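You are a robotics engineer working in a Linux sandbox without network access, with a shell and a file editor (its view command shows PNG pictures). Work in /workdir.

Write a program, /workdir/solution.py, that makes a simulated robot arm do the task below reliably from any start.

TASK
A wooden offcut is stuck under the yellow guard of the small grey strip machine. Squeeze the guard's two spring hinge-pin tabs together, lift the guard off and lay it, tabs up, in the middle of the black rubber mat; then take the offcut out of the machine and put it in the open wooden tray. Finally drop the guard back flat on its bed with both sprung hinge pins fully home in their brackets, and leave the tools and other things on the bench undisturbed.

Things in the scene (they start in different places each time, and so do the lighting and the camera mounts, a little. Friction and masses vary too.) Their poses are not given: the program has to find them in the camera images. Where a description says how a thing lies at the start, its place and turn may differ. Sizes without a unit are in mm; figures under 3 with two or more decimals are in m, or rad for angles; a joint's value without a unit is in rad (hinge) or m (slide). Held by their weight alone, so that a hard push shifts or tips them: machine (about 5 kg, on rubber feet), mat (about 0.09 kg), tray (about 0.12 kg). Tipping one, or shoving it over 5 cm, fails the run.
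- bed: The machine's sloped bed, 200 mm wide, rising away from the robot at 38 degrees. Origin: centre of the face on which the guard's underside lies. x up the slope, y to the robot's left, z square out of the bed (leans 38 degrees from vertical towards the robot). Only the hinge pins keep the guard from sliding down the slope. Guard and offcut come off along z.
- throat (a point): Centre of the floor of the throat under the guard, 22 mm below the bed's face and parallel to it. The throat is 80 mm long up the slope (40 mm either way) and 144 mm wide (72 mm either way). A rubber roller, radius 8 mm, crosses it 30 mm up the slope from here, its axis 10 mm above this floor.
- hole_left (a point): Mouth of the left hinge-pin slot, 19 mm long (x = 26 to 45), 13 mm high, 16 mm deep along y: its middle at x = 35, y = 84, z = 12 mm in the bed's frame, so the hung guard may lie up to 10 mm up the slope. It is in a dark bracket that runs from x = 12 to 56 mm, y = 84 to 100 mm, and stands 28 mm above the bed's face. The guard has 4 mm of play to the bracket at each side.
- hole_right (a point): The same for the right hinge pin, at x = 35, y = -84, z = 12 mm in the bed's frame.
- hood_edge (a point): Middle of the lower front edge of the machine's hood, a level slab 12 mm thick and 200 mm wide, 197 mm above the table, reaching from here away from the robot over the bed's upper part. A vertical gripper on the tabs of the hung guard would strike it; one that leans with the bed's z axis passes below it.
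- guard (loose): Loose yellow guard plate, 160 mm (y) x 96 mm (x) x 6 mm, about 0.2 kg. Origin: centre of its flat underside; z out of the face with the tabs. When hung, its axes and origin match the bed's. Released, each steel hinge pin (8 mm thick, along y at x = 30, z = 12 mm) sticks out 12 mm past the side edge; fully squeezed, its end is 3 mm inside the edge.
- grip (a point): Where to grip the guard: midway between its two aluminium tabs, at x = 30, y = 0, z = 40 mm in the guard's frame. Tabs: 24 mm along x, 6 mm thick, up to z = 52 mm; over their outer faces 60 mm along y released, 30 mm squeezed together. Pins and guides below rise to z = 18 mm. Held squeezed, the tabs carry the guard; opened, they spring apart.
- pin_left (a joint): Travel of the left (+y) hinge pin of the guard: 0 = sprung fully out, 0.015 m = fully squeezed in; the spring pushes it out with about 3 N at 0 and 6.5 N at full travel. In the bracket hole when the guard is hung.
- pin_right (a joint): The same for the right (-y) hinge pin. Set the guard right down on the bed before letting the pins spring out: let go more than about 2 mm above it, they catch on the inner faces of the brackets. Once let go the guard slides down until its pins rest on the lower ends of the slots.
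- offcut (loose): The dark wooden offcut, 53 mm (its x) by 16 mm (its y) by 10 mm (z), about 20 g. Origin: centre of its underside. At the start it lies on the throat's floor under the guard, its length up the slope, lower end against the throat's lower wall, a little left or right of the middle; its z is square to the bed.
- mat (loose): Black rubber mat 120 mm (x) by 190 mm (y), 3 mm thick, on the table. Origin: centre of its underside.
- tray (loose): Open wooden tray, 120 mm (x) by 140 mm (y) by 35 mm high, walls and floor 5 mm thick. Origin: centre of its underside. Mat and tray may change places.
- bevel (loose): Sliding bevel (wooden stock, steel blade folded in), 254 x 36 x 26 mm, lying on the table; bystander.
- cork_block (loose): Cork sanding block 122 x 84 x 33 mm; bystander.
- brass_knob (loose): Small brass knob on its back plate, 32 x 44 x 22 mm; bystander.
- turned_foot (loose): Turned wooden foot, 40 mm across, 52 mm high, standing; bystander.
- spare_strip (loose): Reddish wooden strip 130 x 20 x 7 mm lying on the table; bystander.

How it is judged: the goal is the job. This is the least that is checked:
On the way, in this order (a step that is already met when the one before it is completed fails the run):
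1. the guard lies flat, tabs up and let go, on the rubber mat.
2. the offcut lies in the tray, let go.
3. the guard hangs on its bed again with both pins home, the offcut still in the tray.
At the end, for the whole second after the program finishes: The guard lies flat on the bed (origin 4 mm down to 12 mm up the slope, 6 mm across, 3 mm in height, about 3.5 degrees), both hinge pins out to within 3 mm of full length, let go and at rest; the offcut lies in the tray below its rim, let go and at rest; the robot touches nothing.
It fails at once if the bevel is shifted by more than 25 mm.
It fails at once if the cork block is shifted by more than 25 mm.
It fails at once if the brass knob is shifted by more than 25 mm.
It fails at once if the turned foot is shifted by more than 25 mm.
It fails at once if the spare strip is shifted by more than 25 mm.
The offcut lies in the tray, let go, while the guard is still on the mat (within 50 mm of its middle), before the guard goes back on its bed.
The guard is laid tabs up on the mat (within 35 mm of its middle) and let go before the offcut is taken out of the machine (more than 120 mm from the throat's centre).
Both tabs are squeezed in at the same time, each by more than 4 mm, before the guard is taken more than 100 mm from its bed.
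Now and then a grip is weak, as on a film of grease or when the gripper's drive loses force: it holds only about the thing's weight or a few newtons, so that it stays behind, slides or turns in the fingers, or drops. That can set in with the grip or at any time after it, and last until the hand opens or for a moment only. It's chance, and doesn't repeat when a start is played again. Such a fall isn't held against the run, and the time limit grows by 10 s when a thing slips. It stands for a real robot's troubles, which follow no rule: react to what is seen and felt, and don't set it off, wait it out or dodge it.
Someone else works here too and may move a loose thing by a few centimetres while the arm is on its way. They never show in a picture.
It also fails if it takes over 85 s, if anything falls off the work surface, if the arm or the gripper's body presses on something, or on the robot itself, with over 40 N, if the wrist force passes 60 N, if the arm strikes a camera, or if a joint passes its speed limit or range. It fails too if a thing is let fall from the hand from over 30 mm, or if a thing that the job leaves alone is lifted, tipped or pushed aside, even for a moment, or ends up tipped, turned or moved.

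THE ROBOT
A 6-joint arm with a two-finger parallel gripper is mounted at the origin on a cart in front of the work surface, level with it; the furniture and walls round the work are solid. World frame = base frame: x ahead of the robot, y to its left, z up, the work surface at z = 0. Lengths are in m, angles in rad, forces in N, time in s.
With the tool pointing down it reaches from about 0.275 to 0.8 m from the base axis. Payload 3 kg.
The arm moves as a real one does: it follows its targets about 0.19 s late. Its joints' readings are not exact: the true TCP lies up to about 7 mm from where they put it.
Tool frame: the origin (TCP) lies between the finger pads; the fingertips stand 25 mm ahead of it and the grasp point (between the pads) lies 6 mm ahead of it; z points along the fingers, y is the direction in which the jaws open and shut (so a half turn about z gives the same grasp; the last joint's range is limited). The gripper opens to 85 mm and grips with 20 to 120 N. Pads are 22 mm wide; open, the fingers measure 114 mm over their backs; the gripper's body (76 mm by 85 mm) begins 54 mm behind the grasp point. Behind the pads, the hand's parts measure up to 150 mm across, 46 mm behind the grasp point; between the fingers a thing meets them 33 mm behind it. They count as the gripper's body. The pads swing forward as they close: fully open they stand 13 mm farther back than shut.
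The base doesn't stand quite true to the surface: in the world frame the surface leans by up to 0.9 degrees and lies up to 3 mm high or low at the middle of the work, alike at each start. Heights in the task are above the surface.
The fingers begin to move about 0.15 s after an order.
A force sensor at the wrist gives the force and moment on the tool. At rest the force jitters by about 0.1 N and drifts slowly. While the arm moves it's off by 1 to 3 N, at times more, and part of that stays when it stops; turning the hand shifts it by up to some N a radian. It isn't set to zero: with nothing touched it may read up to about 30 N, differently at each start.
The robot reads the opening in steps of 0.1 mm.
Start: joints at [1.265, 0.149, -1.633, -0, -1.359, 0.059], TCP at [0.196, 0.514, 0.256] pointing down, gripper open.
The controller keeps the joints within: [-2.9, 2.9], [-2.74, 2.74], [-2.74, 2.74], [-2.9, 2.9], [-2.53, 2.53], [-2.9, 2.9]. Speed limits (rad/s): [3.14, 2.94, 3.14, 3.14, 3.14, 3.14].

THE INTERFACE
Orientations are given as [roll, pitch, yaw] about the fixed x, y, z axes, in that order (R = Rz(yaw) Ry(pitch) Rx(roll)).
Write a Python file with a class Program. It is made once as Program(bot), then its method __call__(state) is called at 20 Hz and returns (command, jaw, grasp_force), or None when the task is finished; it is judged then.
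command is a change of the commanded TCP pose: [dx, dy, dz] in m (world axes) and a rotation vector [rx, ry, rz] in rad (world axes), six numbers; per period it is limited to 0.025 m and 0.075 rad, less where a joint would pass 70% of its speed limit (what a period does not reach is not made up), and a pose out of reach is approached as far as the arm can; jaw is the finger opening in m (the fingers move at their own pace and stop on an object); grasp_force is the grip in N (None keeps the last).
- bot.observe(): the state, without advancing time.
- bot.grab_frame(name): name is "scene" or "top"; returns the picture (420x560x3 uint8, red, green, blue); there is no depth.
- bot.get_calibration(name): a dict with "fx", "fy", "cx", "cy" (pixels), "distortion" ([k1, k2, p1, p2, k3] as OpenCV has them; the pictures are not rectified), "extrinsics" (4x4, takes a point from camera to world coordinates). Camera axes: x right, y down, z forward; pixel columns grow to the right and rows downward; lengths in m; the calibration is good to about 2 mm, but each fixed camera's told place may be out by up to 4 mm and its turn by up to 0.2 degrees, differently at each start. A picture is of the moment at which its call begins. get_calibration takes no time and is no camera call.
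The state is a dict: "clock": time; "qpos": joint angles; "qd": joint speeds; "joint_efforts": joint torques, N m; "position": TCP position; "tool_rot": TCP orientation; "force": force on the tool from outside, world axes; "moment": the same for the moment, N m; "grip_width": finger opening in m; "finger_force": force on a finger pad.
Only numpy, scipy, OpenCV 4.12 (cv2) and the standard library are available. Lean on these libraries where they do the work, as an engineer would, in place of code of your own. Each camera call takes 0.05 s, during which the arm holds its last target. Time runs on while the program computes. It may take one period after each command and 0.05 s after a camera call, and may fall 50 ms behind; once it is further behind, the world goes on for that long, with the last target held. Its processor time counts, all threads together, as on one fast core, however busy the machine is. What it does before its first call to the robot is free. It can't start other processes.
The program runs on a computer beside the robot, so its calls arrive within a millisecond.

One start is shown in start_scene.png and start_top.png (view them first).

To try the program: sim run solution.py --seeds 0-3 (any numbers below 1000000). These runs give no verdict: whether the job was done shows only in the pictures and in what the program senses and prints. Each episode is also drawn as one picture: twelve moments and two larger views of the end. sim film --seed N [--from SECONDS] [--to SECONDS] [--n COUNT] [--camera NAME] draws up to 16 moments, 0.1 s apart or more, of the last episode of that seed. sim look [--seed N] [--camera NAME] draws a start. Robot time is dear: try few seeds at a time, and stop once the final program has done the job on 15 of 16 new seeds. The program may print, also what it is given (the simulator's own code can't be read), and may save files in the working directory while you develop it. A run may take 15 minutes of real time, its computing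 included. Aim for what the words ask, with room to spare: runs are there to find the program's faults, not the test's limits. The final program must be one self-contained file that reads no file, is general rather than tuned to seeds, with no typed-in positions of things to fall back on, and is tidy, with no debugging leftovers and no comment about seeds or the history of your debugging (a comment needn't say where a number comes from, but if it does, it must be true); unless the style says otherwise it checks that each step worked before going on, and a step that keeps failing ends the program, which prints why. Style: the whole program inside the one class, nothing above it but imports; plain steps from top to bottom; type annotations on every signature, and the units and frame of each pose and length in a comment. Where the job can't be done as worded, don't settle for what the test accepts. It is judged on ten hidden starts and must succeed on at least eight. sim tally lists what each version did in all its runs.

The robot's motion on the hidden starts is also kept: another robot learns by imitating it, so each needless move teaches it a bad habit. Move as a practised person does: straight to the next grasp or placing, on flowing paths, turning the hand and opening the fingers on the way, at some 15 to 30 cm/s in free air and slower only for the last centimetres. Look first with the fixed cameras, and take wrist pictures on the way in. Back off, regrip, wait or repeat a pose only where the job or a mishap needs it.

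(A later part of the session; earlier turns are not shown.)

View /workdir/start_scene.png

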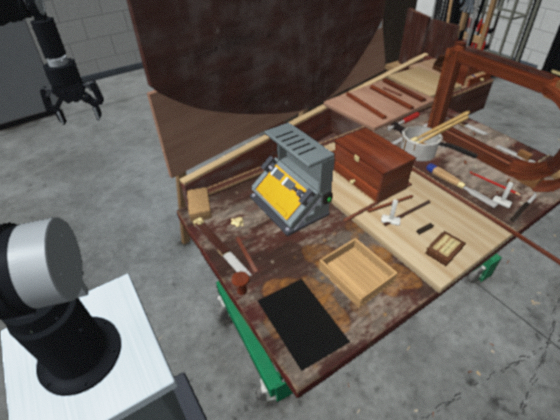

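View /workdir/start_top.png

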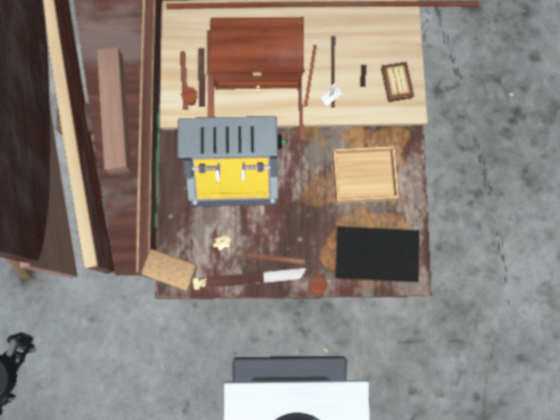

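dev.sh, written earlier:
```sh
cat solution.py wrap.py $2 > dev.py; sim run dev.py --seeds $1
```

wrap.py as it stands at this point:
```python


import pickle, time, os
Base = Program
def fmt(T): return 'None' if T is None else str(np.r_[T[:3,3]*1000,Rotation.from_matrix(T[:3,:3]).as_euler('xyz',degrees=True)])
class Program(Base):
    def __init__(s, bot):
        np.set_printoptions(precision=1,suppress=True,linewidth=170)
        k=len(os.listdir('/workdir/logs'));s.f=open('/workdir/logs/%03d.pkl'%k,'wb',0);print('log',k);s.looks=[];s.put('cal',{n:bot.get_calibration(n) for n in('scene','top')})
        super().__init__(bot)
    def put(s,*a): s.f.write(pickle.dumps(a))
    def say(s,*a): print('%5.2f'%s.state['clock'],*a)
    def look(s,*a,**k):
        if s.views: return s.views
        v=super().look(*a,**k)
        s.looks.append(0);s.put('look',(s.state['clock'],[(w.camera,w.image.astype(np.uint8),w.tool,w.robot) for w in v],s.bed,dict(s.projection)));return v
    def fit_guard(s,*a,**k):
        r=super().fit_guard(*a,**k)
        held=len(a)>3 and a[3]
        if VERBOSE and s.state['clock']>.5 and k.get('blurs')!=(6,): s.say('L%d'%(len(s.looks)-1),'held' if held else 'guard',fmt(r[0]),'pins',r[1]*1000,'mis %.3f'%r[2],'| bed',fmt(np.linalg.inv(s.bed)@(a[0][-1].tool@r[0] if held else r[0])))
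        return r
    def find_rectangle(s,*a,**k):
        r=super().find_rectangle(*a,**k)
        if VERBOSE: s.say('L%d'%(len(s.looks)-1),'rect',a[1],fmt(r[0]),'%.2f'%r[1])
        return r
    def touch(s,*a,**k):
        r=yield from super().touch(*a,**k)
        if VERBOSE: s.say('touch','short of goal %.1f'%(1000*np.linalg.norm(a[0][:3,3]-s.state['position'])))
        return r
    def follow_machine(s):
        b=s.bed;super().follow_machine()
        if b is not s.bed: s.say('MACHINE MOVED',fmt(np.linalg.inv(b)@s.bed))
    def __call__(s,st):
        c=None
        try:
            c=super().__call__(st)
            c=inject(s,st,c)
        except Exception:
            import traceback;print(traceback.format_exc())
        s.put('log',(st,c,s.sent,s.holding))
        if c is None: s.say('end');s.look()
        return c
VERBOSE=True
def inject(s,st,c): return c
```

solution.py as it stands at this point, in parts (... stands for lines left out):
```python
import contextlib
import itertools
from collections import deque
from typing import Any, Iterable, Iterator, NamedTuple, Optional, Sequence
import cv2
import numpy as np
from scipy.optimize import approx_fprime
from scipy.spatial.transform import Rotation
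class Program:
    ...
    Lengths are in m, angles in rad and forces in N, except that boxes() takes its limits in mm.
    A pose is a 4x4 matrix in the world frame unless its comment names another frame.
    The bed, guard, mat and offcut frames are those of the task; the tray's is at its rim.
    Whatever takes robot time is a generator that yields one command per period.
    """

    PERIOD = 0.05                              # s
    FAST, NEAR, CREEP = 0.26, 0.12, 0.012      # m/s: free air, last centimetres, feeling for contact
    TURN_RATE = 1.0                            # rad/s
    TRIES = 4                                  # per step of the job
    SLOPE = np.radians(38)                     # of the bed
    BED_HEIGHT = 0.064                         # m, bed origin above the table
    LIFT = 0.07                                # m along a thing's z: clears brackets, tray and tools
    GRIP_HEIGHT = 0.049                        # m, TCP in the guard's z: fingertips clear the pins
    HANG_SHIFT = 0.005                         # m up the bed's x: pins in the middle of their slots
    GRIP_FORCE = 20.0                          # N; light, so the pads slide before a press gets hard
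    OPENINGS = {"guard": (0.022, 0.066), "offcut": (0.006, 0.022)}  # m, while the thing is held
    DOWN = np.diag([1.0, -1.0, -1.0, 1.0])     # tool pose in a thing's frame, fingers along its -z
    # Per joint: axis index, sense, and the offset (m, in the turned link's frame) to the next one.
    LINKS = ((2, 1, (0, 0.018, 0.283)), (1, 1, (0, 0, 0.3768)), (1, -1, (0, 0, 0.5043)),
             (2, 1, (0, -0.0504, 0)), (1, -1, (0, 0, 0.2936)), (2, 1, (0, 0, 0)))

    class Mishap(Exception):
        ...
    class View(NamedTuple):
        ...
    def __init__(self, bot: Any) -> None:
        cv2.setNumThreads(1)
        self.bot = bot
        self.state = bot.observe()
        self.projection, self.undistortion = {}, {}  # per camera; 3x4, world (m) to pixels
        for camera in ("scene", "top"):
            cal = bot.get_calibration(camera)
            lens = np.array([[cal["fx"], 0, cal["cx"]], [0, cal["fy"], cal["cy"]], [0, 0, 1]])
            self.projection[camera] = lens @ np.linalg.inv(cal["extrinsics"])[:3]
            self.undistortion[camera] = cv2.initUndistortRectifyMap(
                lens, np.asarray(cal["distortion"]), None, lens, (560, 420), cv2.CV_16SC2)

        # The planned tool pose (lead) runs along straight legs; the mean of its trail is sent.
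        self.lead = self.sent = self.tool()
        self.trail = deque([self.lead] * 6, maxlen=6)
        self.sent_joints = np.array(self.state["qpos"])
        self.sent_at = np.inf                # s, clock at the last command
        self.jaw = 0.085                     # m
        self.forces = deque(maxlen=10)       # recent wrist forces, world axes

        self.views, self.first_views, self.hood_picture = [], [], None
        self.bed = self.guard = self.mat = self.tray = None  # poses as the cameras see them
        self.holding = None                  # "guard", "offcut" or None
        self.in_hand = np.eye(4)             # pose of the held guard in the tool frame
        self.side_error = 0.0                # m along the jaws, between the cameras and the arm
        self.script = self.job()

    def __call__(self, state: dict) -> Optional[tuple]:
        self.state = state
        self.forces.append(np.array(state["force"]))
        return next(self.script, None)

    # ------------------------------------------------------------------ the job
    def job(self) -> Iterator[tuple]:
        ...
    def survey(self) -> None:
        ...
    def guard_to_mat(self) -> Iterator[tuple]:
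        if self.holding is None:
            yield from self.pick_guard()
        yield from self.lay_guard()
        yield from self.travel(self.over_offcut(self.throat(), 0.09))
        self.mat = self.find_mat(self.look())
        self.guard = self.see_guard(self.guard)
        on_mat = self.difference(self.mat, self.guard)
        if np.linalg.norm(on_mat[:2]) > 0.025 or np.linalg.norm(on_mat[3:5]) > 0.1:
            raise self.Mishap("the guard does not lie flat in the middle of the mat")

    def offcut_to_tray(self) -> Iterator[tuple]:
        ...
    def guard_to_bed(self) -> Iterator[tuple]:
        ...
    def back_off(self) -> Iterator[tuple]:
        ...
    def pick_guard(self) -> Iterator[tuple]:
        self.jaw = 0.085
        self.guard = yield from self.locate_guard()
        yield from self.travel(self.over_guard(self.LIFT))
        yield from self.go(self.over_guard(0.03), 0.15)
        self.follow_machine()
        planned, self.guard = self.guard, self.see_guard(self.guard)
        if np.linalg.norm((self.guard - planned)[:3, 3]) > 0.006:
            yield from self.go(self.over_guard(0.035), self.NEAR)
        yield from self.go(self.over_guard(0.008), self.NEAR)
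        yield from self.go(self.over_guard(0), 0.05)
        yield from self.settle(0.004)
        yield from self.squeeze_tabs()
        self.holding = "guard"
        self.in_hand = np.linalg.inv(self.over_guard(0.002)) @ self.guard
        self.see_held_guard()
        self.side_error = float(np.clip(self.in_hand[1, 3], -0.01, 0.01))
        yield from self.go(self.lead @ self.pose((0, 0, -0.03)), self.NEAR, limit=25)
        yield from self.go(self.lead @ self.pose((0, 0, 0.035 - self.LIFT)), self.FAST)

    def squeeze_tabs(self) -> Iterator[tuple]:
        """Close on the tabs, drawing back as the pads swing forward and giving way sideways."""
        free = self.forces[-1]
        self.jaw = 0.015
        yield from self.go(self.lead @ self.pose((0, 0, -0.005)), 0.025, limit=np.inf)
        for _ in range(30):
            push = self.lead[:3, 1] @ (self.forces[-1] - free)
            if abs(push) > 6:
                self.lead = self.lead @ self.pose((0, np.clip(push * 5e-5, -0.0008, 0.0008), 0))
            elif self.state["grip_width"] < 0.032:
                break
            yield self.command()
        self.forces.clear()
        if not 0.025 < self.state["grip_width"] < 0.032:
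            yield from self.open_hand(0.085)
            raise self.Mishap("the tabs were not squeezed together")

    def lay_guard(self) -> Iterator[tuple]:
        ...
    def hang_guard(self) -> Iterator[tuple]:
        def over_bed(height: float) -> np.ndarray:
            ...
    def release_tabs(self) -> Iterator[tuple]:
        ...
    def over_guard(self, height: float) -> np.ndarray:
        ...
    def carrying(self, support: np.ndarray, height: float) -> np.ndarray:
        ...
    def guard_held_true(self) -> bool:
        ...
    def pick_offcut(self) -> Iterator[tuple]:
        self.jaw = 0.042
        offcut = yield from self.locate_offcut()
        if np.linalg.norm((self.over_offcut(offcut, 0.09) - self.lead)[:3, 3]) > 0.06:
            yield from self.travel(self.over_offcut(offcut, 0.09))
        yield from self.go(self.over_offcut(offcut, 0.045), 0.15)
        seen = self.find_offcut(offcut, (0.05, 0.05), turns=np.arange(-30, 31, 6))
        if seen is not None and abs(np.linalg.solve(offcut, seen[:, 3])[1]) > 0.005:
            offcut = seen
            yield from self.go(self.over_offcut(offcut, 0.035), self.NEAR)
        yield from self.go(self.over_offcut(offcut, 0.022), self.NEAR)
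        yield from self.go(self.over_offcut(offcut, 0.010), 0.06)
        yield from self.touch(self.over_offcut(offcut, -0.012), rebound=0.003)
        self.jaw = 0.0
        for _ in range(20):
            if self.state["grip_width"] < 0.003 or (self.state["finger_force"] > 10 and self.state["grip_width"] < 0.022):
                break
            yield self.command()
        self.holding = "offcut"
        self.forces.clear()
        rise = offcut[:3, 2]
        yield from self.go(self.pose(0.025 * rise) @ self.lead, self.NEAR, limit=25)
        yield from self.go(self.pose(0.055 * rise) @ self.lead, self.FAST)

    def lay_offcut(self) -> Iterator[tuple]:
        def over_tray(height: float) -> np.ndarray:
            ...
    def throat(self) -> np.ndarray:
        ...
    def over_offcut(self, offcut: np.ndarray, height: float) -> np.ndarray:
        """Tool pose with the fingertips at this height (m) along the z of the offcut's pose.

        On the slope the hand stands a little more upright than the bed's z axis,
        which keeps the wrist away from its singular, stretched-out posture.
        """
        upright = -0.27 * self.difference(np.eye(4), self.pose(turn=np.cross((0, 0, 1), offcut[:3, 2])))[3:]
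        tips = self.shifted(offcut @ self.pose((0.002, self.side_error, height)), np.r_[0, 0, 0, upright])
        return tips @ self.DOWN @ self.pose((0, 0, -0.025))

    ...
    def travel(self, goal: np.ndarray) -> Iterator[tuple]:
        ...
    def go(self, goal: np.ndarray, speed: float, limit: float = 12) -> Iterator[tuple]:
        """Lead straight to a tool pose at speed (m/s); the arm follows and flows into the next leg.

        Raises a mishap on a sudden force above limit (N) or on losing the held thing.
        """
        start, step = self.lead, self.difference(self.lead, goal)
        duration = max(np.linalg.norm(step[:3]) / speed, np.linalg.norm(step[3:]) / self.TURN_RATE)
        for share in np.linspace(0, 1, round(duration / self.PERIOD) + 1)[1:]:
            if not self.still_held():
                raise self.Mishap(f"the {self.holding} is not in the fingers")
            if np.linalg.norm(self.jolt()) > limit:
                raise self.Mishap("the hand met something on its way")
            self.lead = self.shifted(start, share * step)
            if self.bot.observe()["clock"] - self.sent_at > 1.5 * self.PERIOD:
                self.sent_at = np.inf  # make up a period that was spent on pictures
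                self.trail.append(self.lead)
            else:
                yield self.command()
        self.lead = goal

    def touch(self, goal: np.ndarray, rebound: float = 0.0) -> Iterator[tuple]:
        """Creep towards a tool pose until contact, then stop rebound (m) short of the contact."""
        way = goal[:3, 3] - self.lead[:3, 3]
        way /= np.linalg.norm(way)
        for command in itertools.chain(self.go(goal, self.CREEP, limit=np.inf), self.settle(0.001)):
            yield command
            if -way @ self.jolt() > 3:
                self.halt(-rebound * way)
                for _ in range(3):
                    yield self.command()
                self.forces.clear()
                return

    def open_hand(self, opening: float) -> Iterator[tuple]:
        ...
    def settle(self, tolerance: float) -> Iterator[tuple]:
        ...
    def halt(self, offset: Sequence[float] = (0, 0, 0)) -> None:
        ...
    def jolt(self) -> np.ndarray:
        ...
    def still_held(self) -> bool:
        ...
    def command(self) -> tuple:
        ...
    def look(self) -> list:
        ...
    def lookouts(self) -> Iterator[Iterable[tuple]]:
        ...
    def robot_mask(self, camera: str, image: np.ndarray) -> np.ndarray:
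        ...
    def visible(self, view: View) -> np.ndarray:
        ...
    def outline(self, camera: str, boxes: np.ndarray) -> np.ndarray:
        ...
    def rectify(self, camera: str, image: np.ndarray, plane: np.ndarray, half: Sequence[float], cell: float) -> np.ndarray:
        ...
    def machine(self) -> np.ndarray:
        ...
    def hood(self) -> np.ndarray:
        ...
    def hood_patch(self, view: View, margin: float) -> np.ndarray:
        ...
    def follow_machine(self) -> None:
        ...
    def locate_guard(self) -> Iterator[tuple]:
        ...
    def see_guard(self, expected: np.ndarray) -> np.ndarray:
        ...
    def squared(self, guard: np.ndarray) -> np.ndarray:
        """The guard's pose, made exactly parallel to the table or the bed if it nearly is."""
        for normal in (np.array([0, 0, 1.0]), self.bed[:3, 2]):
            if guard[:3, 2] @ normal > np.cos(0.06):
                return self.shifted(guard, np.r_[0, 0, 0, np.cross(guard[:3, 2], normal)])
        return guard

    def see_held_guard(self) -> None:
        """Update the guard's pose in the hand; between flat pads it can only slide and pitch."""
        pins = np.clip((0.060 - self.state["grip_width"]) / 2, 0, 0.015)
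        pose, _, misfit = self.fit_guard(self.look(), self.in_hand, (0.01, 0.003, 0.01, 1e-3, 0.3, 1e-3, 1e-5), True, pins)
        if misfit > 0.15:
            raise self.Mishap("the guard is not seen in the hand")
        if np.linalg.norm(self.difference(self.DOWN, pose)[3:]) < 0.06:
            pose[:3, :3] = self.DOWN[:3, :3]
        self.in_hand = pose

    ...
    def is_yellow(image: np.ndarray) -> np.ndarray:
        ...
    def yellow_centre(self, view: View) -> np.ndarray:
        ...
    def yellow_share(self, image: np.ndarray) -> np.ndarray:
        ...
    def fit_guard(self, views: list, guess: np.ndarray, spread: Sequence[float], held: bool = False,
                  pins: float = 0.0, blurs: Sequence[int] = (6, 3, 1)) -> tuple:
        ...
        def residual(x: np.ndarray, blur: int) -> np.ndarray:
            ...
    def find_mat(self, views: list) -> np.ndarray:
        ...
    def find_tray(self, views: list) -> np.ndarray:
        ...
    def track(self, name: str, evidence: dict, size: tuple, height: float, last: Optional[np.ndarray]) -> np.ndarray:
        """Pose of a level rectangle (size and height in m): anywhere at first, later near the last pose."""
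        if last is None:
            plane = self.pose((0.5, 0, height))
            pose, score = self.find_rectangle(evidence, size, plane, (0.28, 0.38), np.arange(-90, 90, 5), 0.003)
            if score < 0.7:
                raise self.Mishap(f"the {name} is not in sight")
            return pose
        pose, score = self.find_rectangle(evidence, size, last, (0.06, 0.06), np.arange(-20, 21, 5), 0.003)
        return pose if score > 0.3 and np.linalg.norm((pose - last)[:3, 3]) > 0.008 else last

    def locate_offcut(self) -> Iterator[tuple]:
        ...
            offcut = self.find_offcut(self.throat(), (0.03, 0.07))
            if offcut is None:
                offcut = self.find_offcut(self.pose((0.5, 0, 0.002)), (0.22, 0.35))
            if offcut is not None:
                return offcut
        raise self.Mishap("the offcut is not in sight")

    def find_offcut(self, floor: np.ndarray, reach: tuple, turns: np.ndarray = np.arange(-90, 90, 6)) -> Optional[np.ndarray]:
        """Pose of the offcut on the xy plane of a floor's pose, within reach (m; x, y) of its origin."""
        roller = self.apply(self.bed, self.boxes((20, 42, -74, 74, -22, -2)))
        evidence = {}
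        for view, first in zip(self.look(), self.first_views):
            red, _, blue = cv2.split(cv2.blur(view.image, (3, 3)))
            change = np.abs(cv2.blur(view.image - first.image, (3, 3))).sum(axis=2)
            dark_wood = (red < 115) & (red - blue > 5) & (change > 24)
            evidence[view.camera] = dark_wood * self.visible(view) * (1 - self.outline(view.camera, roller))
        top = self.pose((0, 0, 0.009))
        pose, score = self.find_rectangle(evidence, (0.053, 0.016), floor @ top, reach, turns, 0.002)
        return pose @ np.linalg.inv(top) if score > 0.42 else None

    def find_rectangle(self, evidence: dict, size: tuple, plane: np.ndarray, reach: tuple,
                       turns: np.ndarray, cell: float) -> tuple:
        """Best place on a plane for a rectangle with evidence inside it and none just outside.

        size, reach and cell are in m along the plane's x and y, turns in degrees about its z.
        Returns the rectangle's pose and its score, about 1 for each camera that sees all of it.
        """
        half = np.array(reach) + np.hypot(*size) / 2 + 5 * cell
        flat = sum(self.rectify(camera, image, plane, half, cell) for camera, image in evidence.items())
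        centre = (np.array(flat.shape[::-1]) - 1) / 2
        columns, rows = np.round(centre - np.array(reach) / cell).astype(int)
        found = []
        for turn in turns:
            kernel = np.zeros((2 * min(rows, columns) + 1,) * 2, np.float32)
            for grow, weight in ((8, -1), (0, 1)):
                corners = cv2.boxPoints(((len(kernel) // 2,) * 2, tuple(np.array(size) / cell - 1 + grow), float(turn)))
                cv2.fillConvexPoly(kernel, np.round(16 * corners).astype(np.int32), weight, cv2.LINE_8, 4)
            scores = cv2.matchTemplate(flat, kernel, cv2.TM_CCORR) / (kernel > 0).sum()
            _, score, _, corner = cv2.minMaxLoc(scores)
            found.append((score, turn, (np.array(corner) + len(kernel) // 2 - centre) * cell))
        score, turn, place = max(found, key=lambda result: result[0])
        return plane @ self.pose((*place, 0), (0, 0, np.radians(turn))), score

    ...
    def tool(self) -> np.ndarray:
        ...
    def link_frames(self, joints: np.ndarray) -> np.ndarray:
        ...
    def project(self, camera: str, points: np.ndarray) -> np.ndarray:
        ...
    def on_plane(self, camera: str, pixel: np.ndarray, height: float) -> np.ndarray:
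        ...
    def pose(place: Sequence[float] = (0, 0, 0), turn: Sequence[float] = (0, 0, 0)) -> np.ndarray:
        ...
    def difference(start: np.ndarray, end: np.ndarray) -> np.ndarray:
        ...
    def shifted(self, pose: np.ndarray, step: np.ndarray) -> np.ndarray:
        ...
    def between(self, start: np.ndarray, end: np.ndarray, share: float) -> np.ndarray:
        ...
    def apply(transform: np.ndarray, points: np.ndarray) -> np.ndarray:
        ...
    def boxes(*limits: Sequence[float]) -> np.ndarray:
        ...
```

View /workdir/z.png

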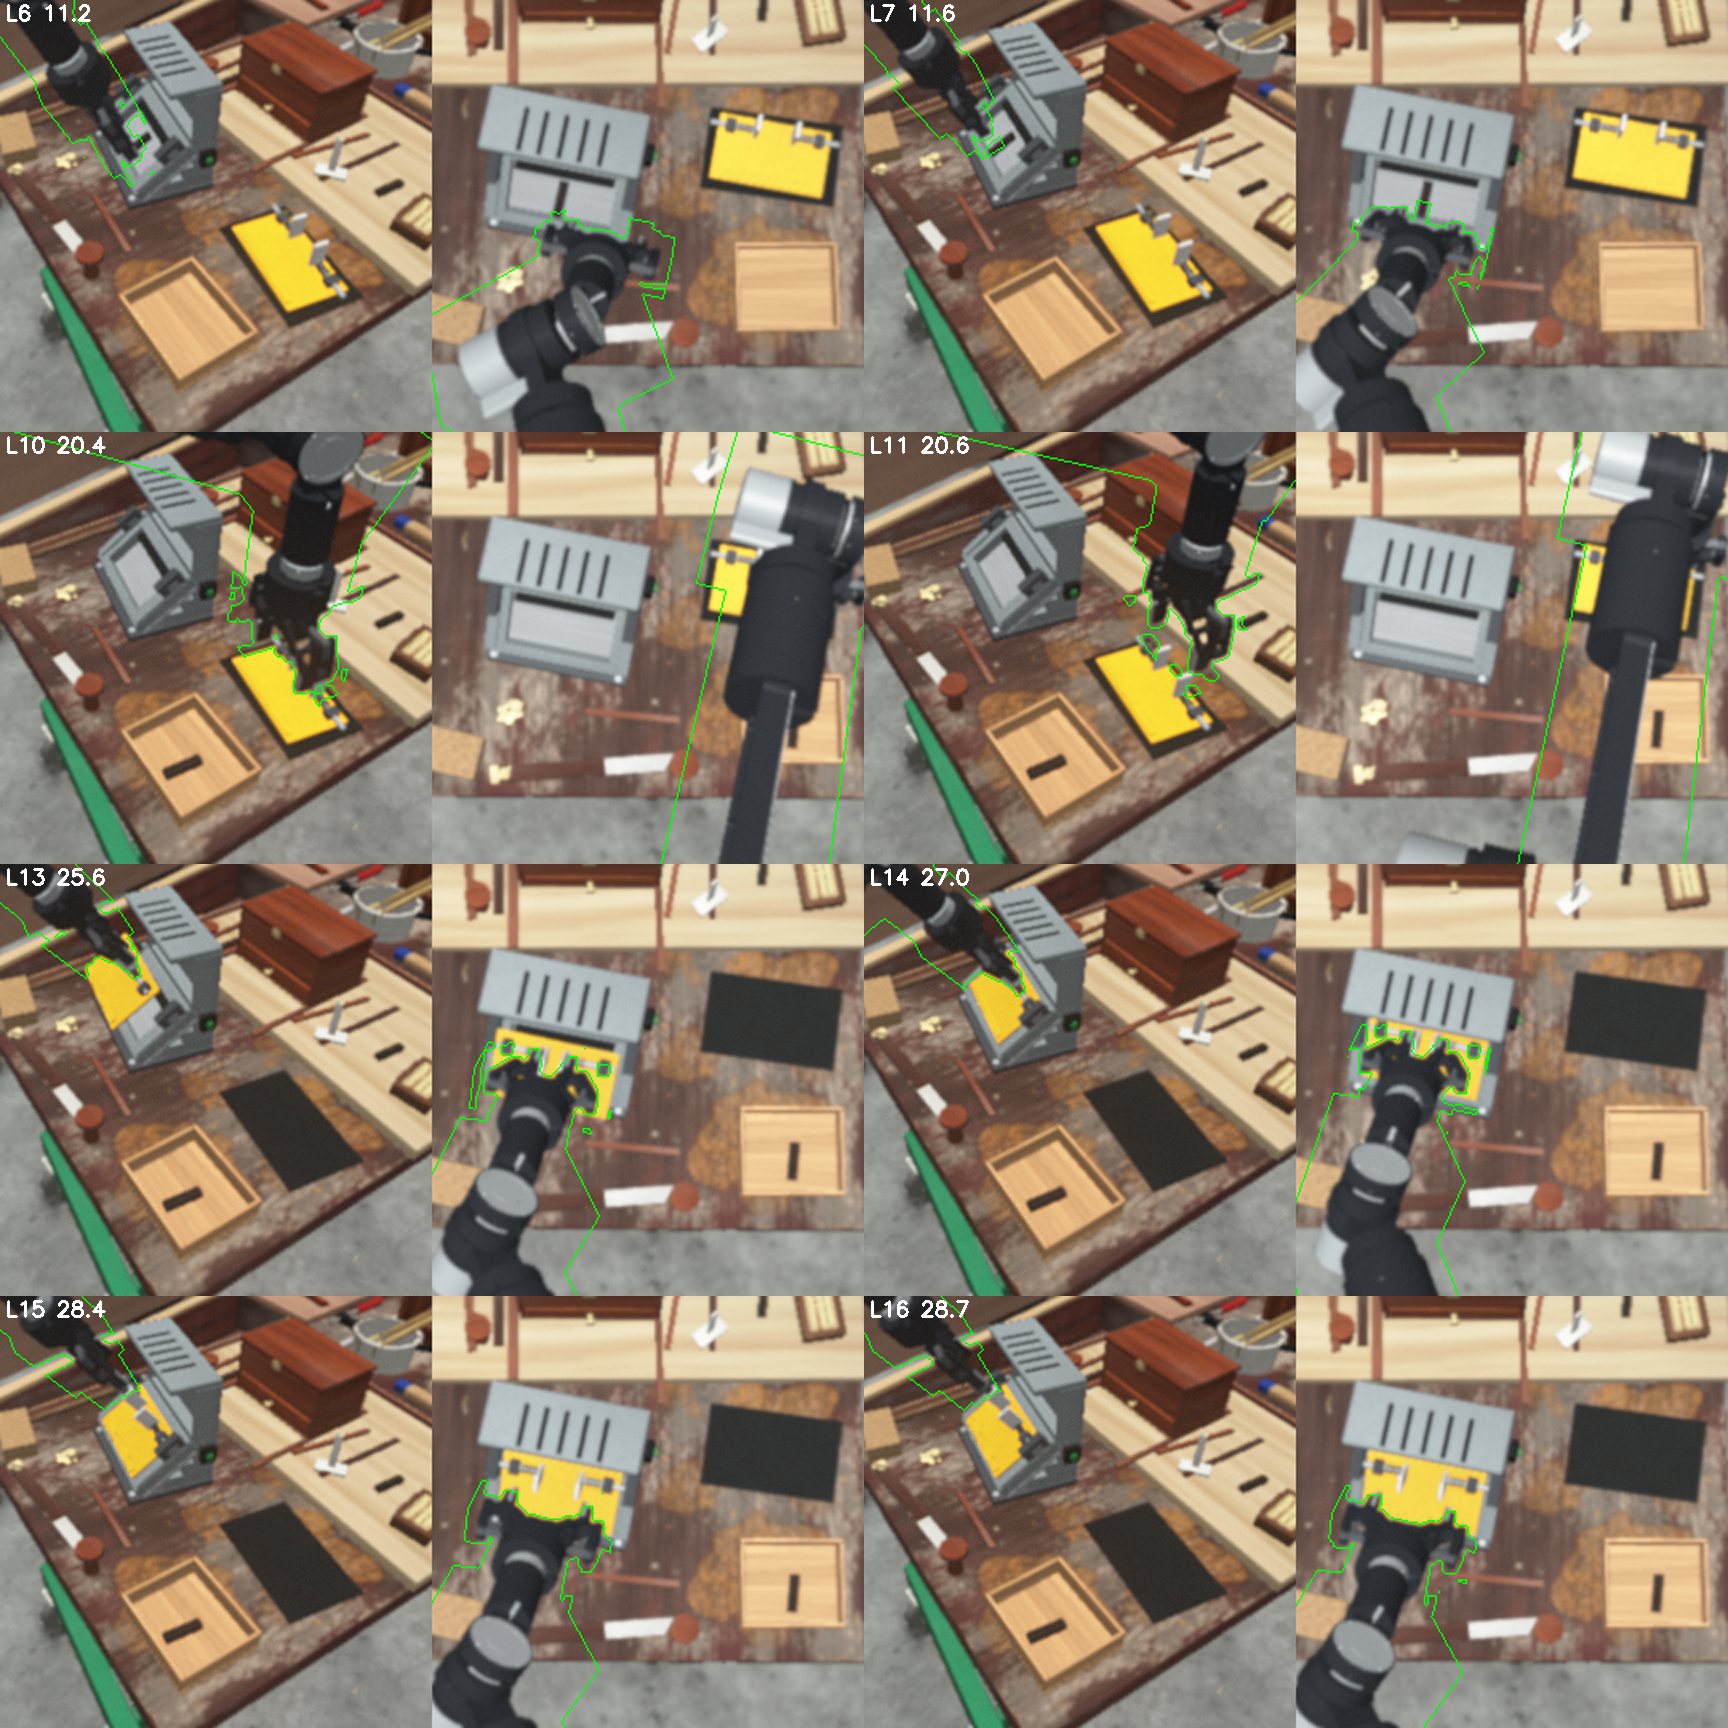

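```bash
cd /workdir; python3 - <<'E'
s=open('solution.py').read()
def rep(a,b):
    global s
    assert s.count(a)==1,(s.count(a),a); s=s.replace(a,b)
rep("0.26, 0.12, 0.012 ","0.26, 0.12, 0.011 ")
rep('"offcut": (0.006, 0.022)','"offcut": (0.003, 0.022)')
rep("""        self.forces = deque(maxlen=10)       # recent wrist forces, world axes
""","""        self.forces = deque(maxlen=10)       # N, world axes: the latest wrist forces
        self.free_force = np.array(self.state["force"])  # the reading before the last contact
""")
rep("self.bed = self.guard = self.mat = self.tray = None  #","self.bed = self.guard = self.mat = self.tray = self.offcut = None  #")
rep("""        yield from self.travel(self.over_offcut(self.throat(), 0.09))
""","""        self.offcut = self.find_offcut(self.throat(), (0.03, 0.07))
        yield from self.travel(self.over_offcut(self.throat() if self.offcut is None else self.offcut, 0.09))
""")
rep("""        free = self.forces[-1]
""","""        self.free_force = self.forces[-1]
""")
rep("(self.forces[-1] - free)","(self.forces[-1] - self.free_force)")
a=s.index("        offcut = yield from self.locate_offcut()");b=s.index("        yield from self.go(self.over_offcut(offcut, 0.022)")
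s=s[:a]+"""        offcut, self.offcut = self.offcut, None  # a second try has to look for it anew
        if offcut is None:
            offcut = yield from self.locate_offcut()
            yield from self.travel(self.over_offcut(offcut, 0.09))
        yield from self.go(self.over_offcut(offcut, 0.045), 0.15)
        seen = self.find_offcut(offcut, (0.03, 0.055))
        if seen is not None and abs(np.linalg.solve(offcut, seen[:, 3])[1]) > 0.006:
            offcut = seen
            yield from self.go(self.over_offcut(offcut, 0.035), self.NEAR)
"""+s[b:]
rep("""rebound=0.003)
""","""rebound=0.0035)
        for _ in range(12):  # the pads swing forward as they close, so they must be off the floor
            yield self.command()
            if np.linalg.norm(self.forces[-1] - self.free_force) < 10 and len(self.forces) > 3:
                break
""")
rep("self.NEAR, limit=25)\n        yield from self.go(self.pose(0.055","self.NEAR)\n        yield from self.go(self.pose(0.055")
rep("self.NEAR, limit=25)","self.NEAR, limit=20)")
rep("-0.27 * self.difference(np.eye(4), self.pose(turn=np.cross((0, 0, 1), offcut[:3, 2])))[3:]","0.29 * np.cross(offcut[:3, 2], (0, 0, 1))  # rotation vector, world")
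rep("if np.linalg.norm(self.jolt()) > limit:","if min(np.linalg.norm(self.jolt()), np.linalg.norm(self.state[\"force\"] - self.free_force)) > limit:")
rep("""            if -way @ self.jolt() > 3:
                self.halt(-rebound * way)
                for _ in range(3):
                    yield self.command()
                self.forces.clear()
                return
""","""            if -way @ self.jolt() > 2.5:
                self.free_force = self.forces[-1] - self.jolt()
                self.halt(-rebound * way)
                yield self.command()
                self.forces.clear()
                return
""")
rep("np.cos(0.06)","np.cos(0.08)")
rep("self.difference(self.DOWN, pose)[3:]) < 0.06","self.difference(self.DOWN, pose)[3:]) < 0.065")
rep("(pose - last)[:3, 3]) > 0.008","(pose - last)[:3, 3]) > 0.009")
rep("def find_offcut(self, floor: np.ndarray, reach: tuple, turns: np.ndarray = np.arange(-90, 90, 6))","def find_offcut(self, floor: np.ndarray, reach: tuple)")
a=s.index("            red, _, blue = cv2.split(cv2.blur(view.image");b=s.index("    def find_rectangle")
s=s[:a]+"""            red, _, blue = cv2.split(cv2.blur(view.image, (3, 3)))
            brown = cv2.dilate(np.uint8((red < 115) & (red - blue > 5)), np.ones((3, 3)))
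            changed = np.abs(cv2.blur(view.image - first.image, (3, 3))).sum(axis=2) > 24
            dark_wood = brown * changed * (view.image[..., 0] < 125)
            evidence[view.camera] = dark_wood * self.visible(view) * (1 - self.outline(view.camera, roller))
        top = self.pose((0, 0, 0.008))
        pose, score = self.find_rectangle(evidence, (0.053, 0.016), floor @ top, reach, np.arange(-80, 90, 20), 0.002)
        if score < 0.45:
            return None
        blob = cv2.moments(sum(self.rectify(camera, image, pose, (0.034, 0.016), 0.001) for camera, image in evidence.items()))
        centre = (np.array([blob["m10"], blob["m01"]]) / blob["m00"] - (34, 16)) / 1000
        turn = np.arctan2(2 * blob["mu11"], blob["mu20"] - blob["mu02"]) / 2
        return pose @ self.pose((*centre, 0), (0, 0, turn)) @ np.linalg.inv(top)

"""+s[b:]
open('solution.py','w').write(s)
s=open('wrap.py').read()
s=s.replace("    def __call__","""    def find_offcut(s,*a):
        r=super().find_offcut(*a)
        s.say('offcut',fmt(r),'| floor',fmt(None if r is None else np.linalg.inv(a[0])@r));return r
    def __call__""")
s=s.replace("if VERBOSE: s.say('touch',","s.say('touch',s.state['position']*1000,").replace("print('log',k);","print('log',k);")
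open('wrap.py','w').write(s)
E
sh dev.sh 1-3
```

```text
seed 1: ran (26.84 s, 0.09 s of it while the program computed)
  peaks (forces smoothed over 0.04 s; joint_speed as a share of its limit): {'wrist_N': 57.94, 'joint_speed': 0.41}
  printed:
    log 5
     0.05 L0 rect (0.12, 0.19) [ 617. -156.    3.    0.    0.   -5.] 1.22
     0.05 L0 rect (0.12, 0.14) [ 422. -177.   35.    0.    0.    5.] 1.32
     2.24 L1 guard [554.  189.   64.4  -0.2 -39.5   7.8] pins [-0.   0.1] mis 0.007 | bed [ 0.4  0.   0.3 -0.1 -1.5  0.1]
     3.54 L2 held [-30.8  -2.3  51.9 180.    1.6   0. ] pins [15. 15.] mis 0.009 | bed [ 0.9  2.5  0.2  0.1 -1.7  0.1]
     5.54 L3 held [ -34.1   -2.3   50.7 -180.     0.7    0. ] pins [15. 15.] mis 0.006 | bed [   6.5 -291.6   43.2   -6.5   29.8  -12.1]
     5.54 L3 rect (0.12, 0.19) [ 614.  -155.7    3.     0.     0.    -5. ] 0.83
     5.89 L4 held [ -35.7   -1.8   49.2 -180.     1.6    0. ] pins [15. 15.] mis 0.008 | bed [  24.2 -336.3   14.2   -8.6   34.   -14.8]
     5.89 L4 rect (0.12, 0.19) [ 617. -156.    3.    0.    0.   -5.] 0.77
     7.54 touch [ 652.6 -160.7   52.1] short of goal 11.9
     7.59 L5 held [ -35.7   -1.8   47.8 -180.     1.6    0. ] pins [15. 15.] mis 0.007 | bed [ -23.9 -350.1  -57.1   -9.6   35.2  -15.7]
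     8.74 L6 rect (0.053, 0.016) [550.8 196.6  44.7  -0.  -38.    7.7] 1.39
     8.74 offcut [554.5 198.3  37.5   2.9 -37.9   3. ] | floor [-1.4  9.2  0.   0.   0.  -3.7]
    10.39 L7 rect (0.12, 0.19) [ 617. -156.    3.    0.    0.   -5.] 0.63
    10.39 L7 guard [ 618.5 -154.6    3.4    0.7   -2.    -5.1] pins [-0.  -0.6] mis 0.004 | bed [ -23.3 -349.1  -58.7   -8.9   34.9  -15.7]
    10.74 L8 rect (0.053, 0.016) [549.6 197.6  43.8   2.9 -37.9   3. ] 0.41
    10.74 offcut None | floor None
    12.79 touch [547.6 195.1  57.8] short of goal 7.9
    15.39 L9 rect (0.12, 0.14) [ 422. -177.   35.    0.    0.    5.] 1.11
    15.69 L10 rect (0.12, 0.14) [ 426.4 -227.8   35.     0.     0.     5. ] 1.00
    16.79 touch [ 429.  -229.3   48.7] short of goal 26.8
    18.19 L11 rect (0.12, 0.14) [ 426.3 -191.7   35.     0.     0.     5. ] 1.26
    18.19 L11 rect (0.053, 0.016) [ 422.9 -244.2   13.     0.     0.     5. ] 0.48
    18.19 offcut [ 422.8 -242.2    5.     0.     0.     4.6] | floor [ -7.9 -50.    0.    0.    0.   -0.4]
    18.19 L11 guard [ 619.1 -153.6    1.6    1.6   -1.4   -4.6] pins [0.2 0.2] mis 0.004 | bed [ -23.8 -348.2  -60.5   -7.7   35.6  -15.2]
    18.49 L12 guard [ 618.6 -155.     3.6    0.7   -1.9   -5.2] pins [ 0.1 -0.5] mis 0.005 | bed [ -23.1 -349.5  -58.6   -9.    35.   -15.8]
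    19.74 L13 held [ -31.3   -1.8   50.1 -180.     2.1    0. ] pins [15. 15.] mis 0.007 | bed [ -23.1 -349.8  -57.6   -9.6   34.7  -15.7]
    22.24 L14 held [-27.6  -2.8  54.9 180.   -1.6   0. ] pins [15. 15.] mis 0.009 | bed [12.6  0.6 48.2  0.   1.4 -0.5]
    23.64 touch [547.3 185.4 127.4] short of goal 7.4
    23.69 L15 held [-26.7  -2.8  54.1 180.    1.5   0. ] pins [15. 15.] mis 0.011 | bed [ 6.9  0.2 -0.  -0.  -1.6  0. ]
    25.24 L16 guard [554.  189.4  64.3  -0.2 -39.1   7.9] pins [0.  0.1] mis 0.010 | bed [ 0.3  0.5  0.1 -0.1 -1.1  0.1]
    25.24 L16 guard [553.9 189.4  64.1   0.1 -38.6   7.8] pins [-0.2  0.5] mis 0.008 | bed [ 0.1  0.5  0.1  0.1 -0.6  0. ]
    Done: the offcut is in the tray and the guard hangs with both pins home.
    25.44 end
seed 2: ran (28.68 s, 0.08 s of it while the program computed)
  peaks (forces smoothed over 0.04 s; joint_speed as a share of its limit): {'wrist_N': 35.27, 'joint_speed': 0.49}; upsets: ['mat was moved 19 mm at 5.4 s']
  printed:
    log 4
     0.05 L0 rect (0.12, 0.19) [ 614. -162.    3.    0.    0.    5.] 1.22
     0.05 L0 rect (0.12, 0.14) [ 410. -201.   35.    0.    0.    0.] 1.26
     2.33 L1 guard [579.5 168.   64.8  -1.2 -39.9  -8.8] pins [ 0.  -0.3] mis 0.007 | bed [ 0.4 -0.1  0.7 -0.8 -1.9  0.6]
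     3.63 L2 held [-30.4  -2.9  50.4 180.    2.6   0. ] pins [15. 15.] mis 0.011 | bed [ 1.3  3.   1.7  0.1 -2.7  0.6]
     5.73 L3 held [ -33.4   -2.5   50.  -180.    -0.3    0. ] pins [15. 15.] mis 0.005 | bed [  47.8 -280.7   10.4    8.5   30.9   15.2]
     5.73 L3 rect (0.12, 0.19) [ 626.7 -169.9    3.     0.     0.     5. ] 0.88
     6.08 L4 held [ -34.6   -1.4   47.7 -180.     1.9    0. ] pins [15. 15.] mis 0.006 | bed [  81.6 -310.5  -29.8   10.8   33.3   17.5]
     6.08 L4 rect (0.12, 0.19) [ 629.7 -169.7    3.     0.     0.     5. ] 0.79
     7.73 touch [ 661.7 -168.1   50.6] short of goal 11.9
     7.78 L5 held [ -34.8   -0.9   45.6 -180.     1.5    0. ] pins [15. 15.] mis 0.004 | bed [  44.7 -325.9 -109.9   10.9   35.    17.9]
     8.93 L6 rect (0.053, 0.016) [576.  158.6  44.7  -0.  -38.   -9.6] 1.33
     8.93 offcut [580.5 158.9  38.    3.9 -37.8 -15.9] | floor [-0.6 -8.9  0.   0.   0.  -5. ]
    10.63 L7 rect (0.12, 0.19) [ 629.7 -169.7    3.     0.     0.     5. ] 0.63
    10.63 L7 guard [ 628.1 -169.3    4.2   -0.    -1.3    4.6] pins [ 0.1 -0.3] mis 0.004 | bed [  45.  -324.7 -111.    10.6   35.4   17.5]
    10.98 L8 rect (0.053, 0.016) [576.3 155.4  45.3 -11.4 -36.5   9.2] 0.75
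    10.98 offcut [588.4 155.7  44.4  -5.5 -37.7  -0.6] | floor [10.6 -1.   0.   0.   0.  12. ]
    12.88 touch [571.9 157.6  59.4] short of goal 9.4
    offcut_to_tray, try 1: the hand met something on its way.
    16.28 L9 rect (0.12, 0.14) [ 410. -207.   35.    0.    0.    0.] 1.19
    16.58 L10 rect (0.12, 0.14) [ 413. -216.   35.    0.    0.    5.] 0.97
    18.43 touch [ 413.2 -216.    32.7] short of goal 10.7
    19.93 L11 rect (0.12, 0.14) [ 412.2 -207.    35.     0.     0.     0. ] 1.41
    19.93 L11 rect (0.053, 0.016) [ 407.2 -218.5   13.     0.     0.     5. ] 0.77
    19.93 offcut [ 407.  -216.8    5.     0.     0.     4.7] | floor [-6.1 -0.3  0.   0.   0.  -0.3]
    19.93 L11 guard [ 628.3 -168.6    3.4    0.5   -1.2    5.1] pins [ 0.1 -0. ] mis 0.004 | bed [  44.5 -324.  -111.7   11.4   35.4   18. ]
    20.23 L12 guard [ 628.  -169.4    4.3    0.3   -1.5    4.7] pins [ 0.2 -0.2] mis 0.004 | bed [  45.  -324.8 -110.9   10.9   35.1   17.5]
    21.58 L13 held [ -31.    -1.4   50.8 -180.     1.4    0. ] pins [15. 15.] mis 0.005 | bed [  45.2 -325.3 -110.8   10.7   35.1   17.7]
    24.23 L14 held [-28.7  -3.1  56.2 180.   -0.3   0. ] pins [15. 15.] mis 0.012 | bed [ 8.3  0.7 47.   0.   0.3 -0.2]
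    25.53 touch [571.4 166.7 129.7] short of goal 8.5
    25.58 L15 held [-27.7  -3.4  55.9 180.    2.1   0. ] pins [15. 15.] mis 0.013 | bed [ 6.8  0.7  0.6 -0.  -2.2  0. ]
    27.08 L16 guard [579.7 168.8  64.5  -1.  -39.6  -8.9] pins [ 0.1 -0.5] mis 0.009 | bed [ 0.2  0.7  0.4 -0.6 -1.6  0.5]
    27.08 L16 guard [579.4 168.8  64.2  -0.9 -38.8  -8.9] pins [ 0.  -0.5] mis 0.007 | bed [-0.1  0.6  0.4 -0.5 -0.8  0.5]
    Done: the offcut is in the tray and the guard hangs with both pins home.
    27.28 end
seed 3: ran (40.38 s, 0.07 s of it while the program computed)
  peaks (forces smoothed over 0.04 s; joint_speed as a share of its limit): {'wrist_N': 51.13, 'joint_speed': 0.47}; upsets: ['mat was moved 25 mm at 4.6 s']
  printed:
    log 6
     0.05 L0 rect (0.12, 0.19) [ 440. -189.    3.    0.    0.    0.] 1.22
     0.05 L0 rect (0.12, 0.14) [605. -75.  35.   0.   0.   0.] 1.25
     2.17 MACHINE MOVED [-0.8  0.   0.6  0.  -0.   0.1]
     2.17 L1 guard [533.6 184.7  64.   -0.8 -40.2   2.4] pins [ 0.1 -0.3] mis 0.009 | bed [ 0.9  0.1 -0.8 -0.5 -2.2  0.4]
     3.48 L2 held [-30.9   1.4  51.8 180.    1.7   0. ] pins [15. 15.] mis 0.011 | bed [ 1.2 -1.3 -0.8  0.1 -1.8  0.4]
     5.38 L3 held [-32.3   1.2  50.8 180.    0.5   0. ] pins [15. 15.] mis 0.003 | bed [ -52.2 -298.8   85.9   -0.8   30.2   -1.2]
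     5.38 L3 rect (0.12, 0.19) [ 428. -168.    3.    0.    0.    0.] 1.06
     5.78 L4 held [-32.8   1.3  49.9 180.    0.9   0. ] pins [15. 15.] mis 0.003 | bed [ -73.5 -353.6   81.7   -1.1   36.4   -2.2]
     5.78 L4 rect (0.12, 0.19) [ 428. -165.    3.    0.    0.    0.] 0.69
     7.38 touch [ 461.1 -166.5   53. ] short of goal 12.1
     7.42 L5 held [ -32.6    2.1   48.5 -180.     1.3    0. ] pins [15. 15.] mis 0.003 | bed [-127.6 -349.5   24.2   -1.4   36.6   -2.3]
     8.57 L6 rect (0.053, 0.016) [530.2 190.5  44.7  -0.  -38.    1.9] 1.11
     8.57 offcut [531.1 190.6  35.2   3.1 -37.9  -3.1] | floor [-5.1  6.1  0.   0.   0.  -4. ]
     9.97 L7 rect (0.12, 0.19) [ 428. -165.    3.    0.    0.    0.] 0.66
     9.97 L7 guard [ 428.1 -169.1    7.    -0.2   -0.5   -0.5] pins [ 0.1 -0.4] mis 0.003 | bed [-126.4 -350.    26.5   -2.    37.5   -2.9]
    10.32 L8 rect (0.053, 0.016) [530.9 188.2  45.1   3.1 -37.9  -3.1] 0.79
    10.32 offcut [540.3 188.1  42.3  -3.3 -37.9   7.2] | floor [11.7 -2.  -0.   0.   0.   8.2]
    12.38 touch [524.  191.9  55.6] short of goal 7.8
    14.93 L9 rect (0.12, 0.14) [605. -75.  35.   0.   0.   5.] 1.07
    15.22 L10 rect (0.12, 0.14) [605. -75.  35.   0.   0.   5.] 1.03
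    17.18 touch [605.3 -74.8  30.2] short of goal 8.2
    18.43 L11 rect (0.12, 0.14) [602. -81.  35.   0.   0.  10.] 0.51
    18.43 L11 rect (0.053, 0.016) [ 559. -131.   13.    0.    0.  -80.] 0.00
    18.43 offcut None | floor None
    offcut_to_tray, try 1: the offcut is not seen in the tray.
    19.02 L12 rect (0.053, 0.016) [522.  152.2  37.3 -15.  -35.3  26.7] 0.00
    19.02 offcut None | floor None
    19.02 L12 rect (0.053, 0.016) [ 374. -238.   10.    0.    0.  -80.] 0.98
    19.02 offcut [ 375.8 -237.     2.     0.     0.   -80.5] | floor [-124.2 -237.     0.     0.     0.   -80.5]
    20.77 L13 rect (0.053, 0.016) [ 372.9 -243.6   10.     0.     0.   -80.5] 0.39
    20.77 offcut None | floor None
    22.43 touch [ 377.7 -238.7   28. ] short of goal 13.0
    offcut_to_tray, try 2: the hand met something on its way.
    23.88 L14 rect (0.053, 0.016) [509.1 113.7  26.2  37.6  -6.1 -80.2] 0.00
    23.88 offcut None | floor None
    23.88 L14 rect (0.053, 0.016) [ 428. -304.   10.    0.    0.    0.] 0.58
    23.88 offcut [ 429.2 -302.6    2.     0.     0.     0.2] | floor [ -70.8 -302.6    0.     0.     0.     0.2]
    25.62 L15 rect (0.053, 0.016) [ 415.2 -302.7   10.     0.     0.     0.2] 0.52
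    25.62 offcut [ 412.5 -302.7    2.     0.     0.    10. ] | floor [-16.8  -0.    0.    0.    0.    9.8]
    28.07 touch [ 431.4 -301.1   19.1] short of goal 4.1
    offcut_to_tray, try 3: the offcut is not in the fingers.
    30.73 L16 rect (0.053, 0.016) [545.3 114.9  54.5 -37.6  -6.1  84. ] 0.00
    30.73 offcut None | floor None
    30.73 L16 rect (0.053, 0.016) [372. -98.  10.   0.   0.  80.] 0.81
    30.73 offcut [372.7 -98.8   2.    0.    0.   74.5] | floor [-127.3  -98.8    0.     0.     0.    74.5]
    32.38 L17 rect (0.053, 0.016) [ 371.7 -102.7   10.     0.     0.    94.5] 0.57
    32.38 offcut [ 372.2 -103.1    2.     0.     0.    85.4] | floor [-4.3 -0.6  0.   0.   0.  10.9]
    34.02 touch [372.2 -96.4  27.6] short of goal 12.6
    36.33 L18 rect (0.12, 0.14) [626. -72.  35.   0.   0.   0.] 0.39
    36.62 L19 rect (0.12, 0.14) [608. -72.  35.   0.   0.   5.] 0.02
    37.17 touch [625.2 -72.1  54.3] short of goal 32.3
    38.52 L20 rect (0.12, 0.14) [608. -69.  35.   0.   0.   5.] 0.29
    38.52 L20 rect (0.053, 0.016) [ 656. -128.   13.    0.    0.   60.] 0.13
    38.52 offcut None | floor None
    offcut_to_tray, try 4: the offcut is not seen in the tray.
    Stopping: offcut_to_tray failed 4 times.
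    38.98 end
seed 1 drawn, picture: /workdir/pics/film_20_1.png
seed 2 drawn, picture: /workdir/pics/film_20_2.png
seed 3 drawn, picture: /workdir/pics/film_20_3.png
3 run
```

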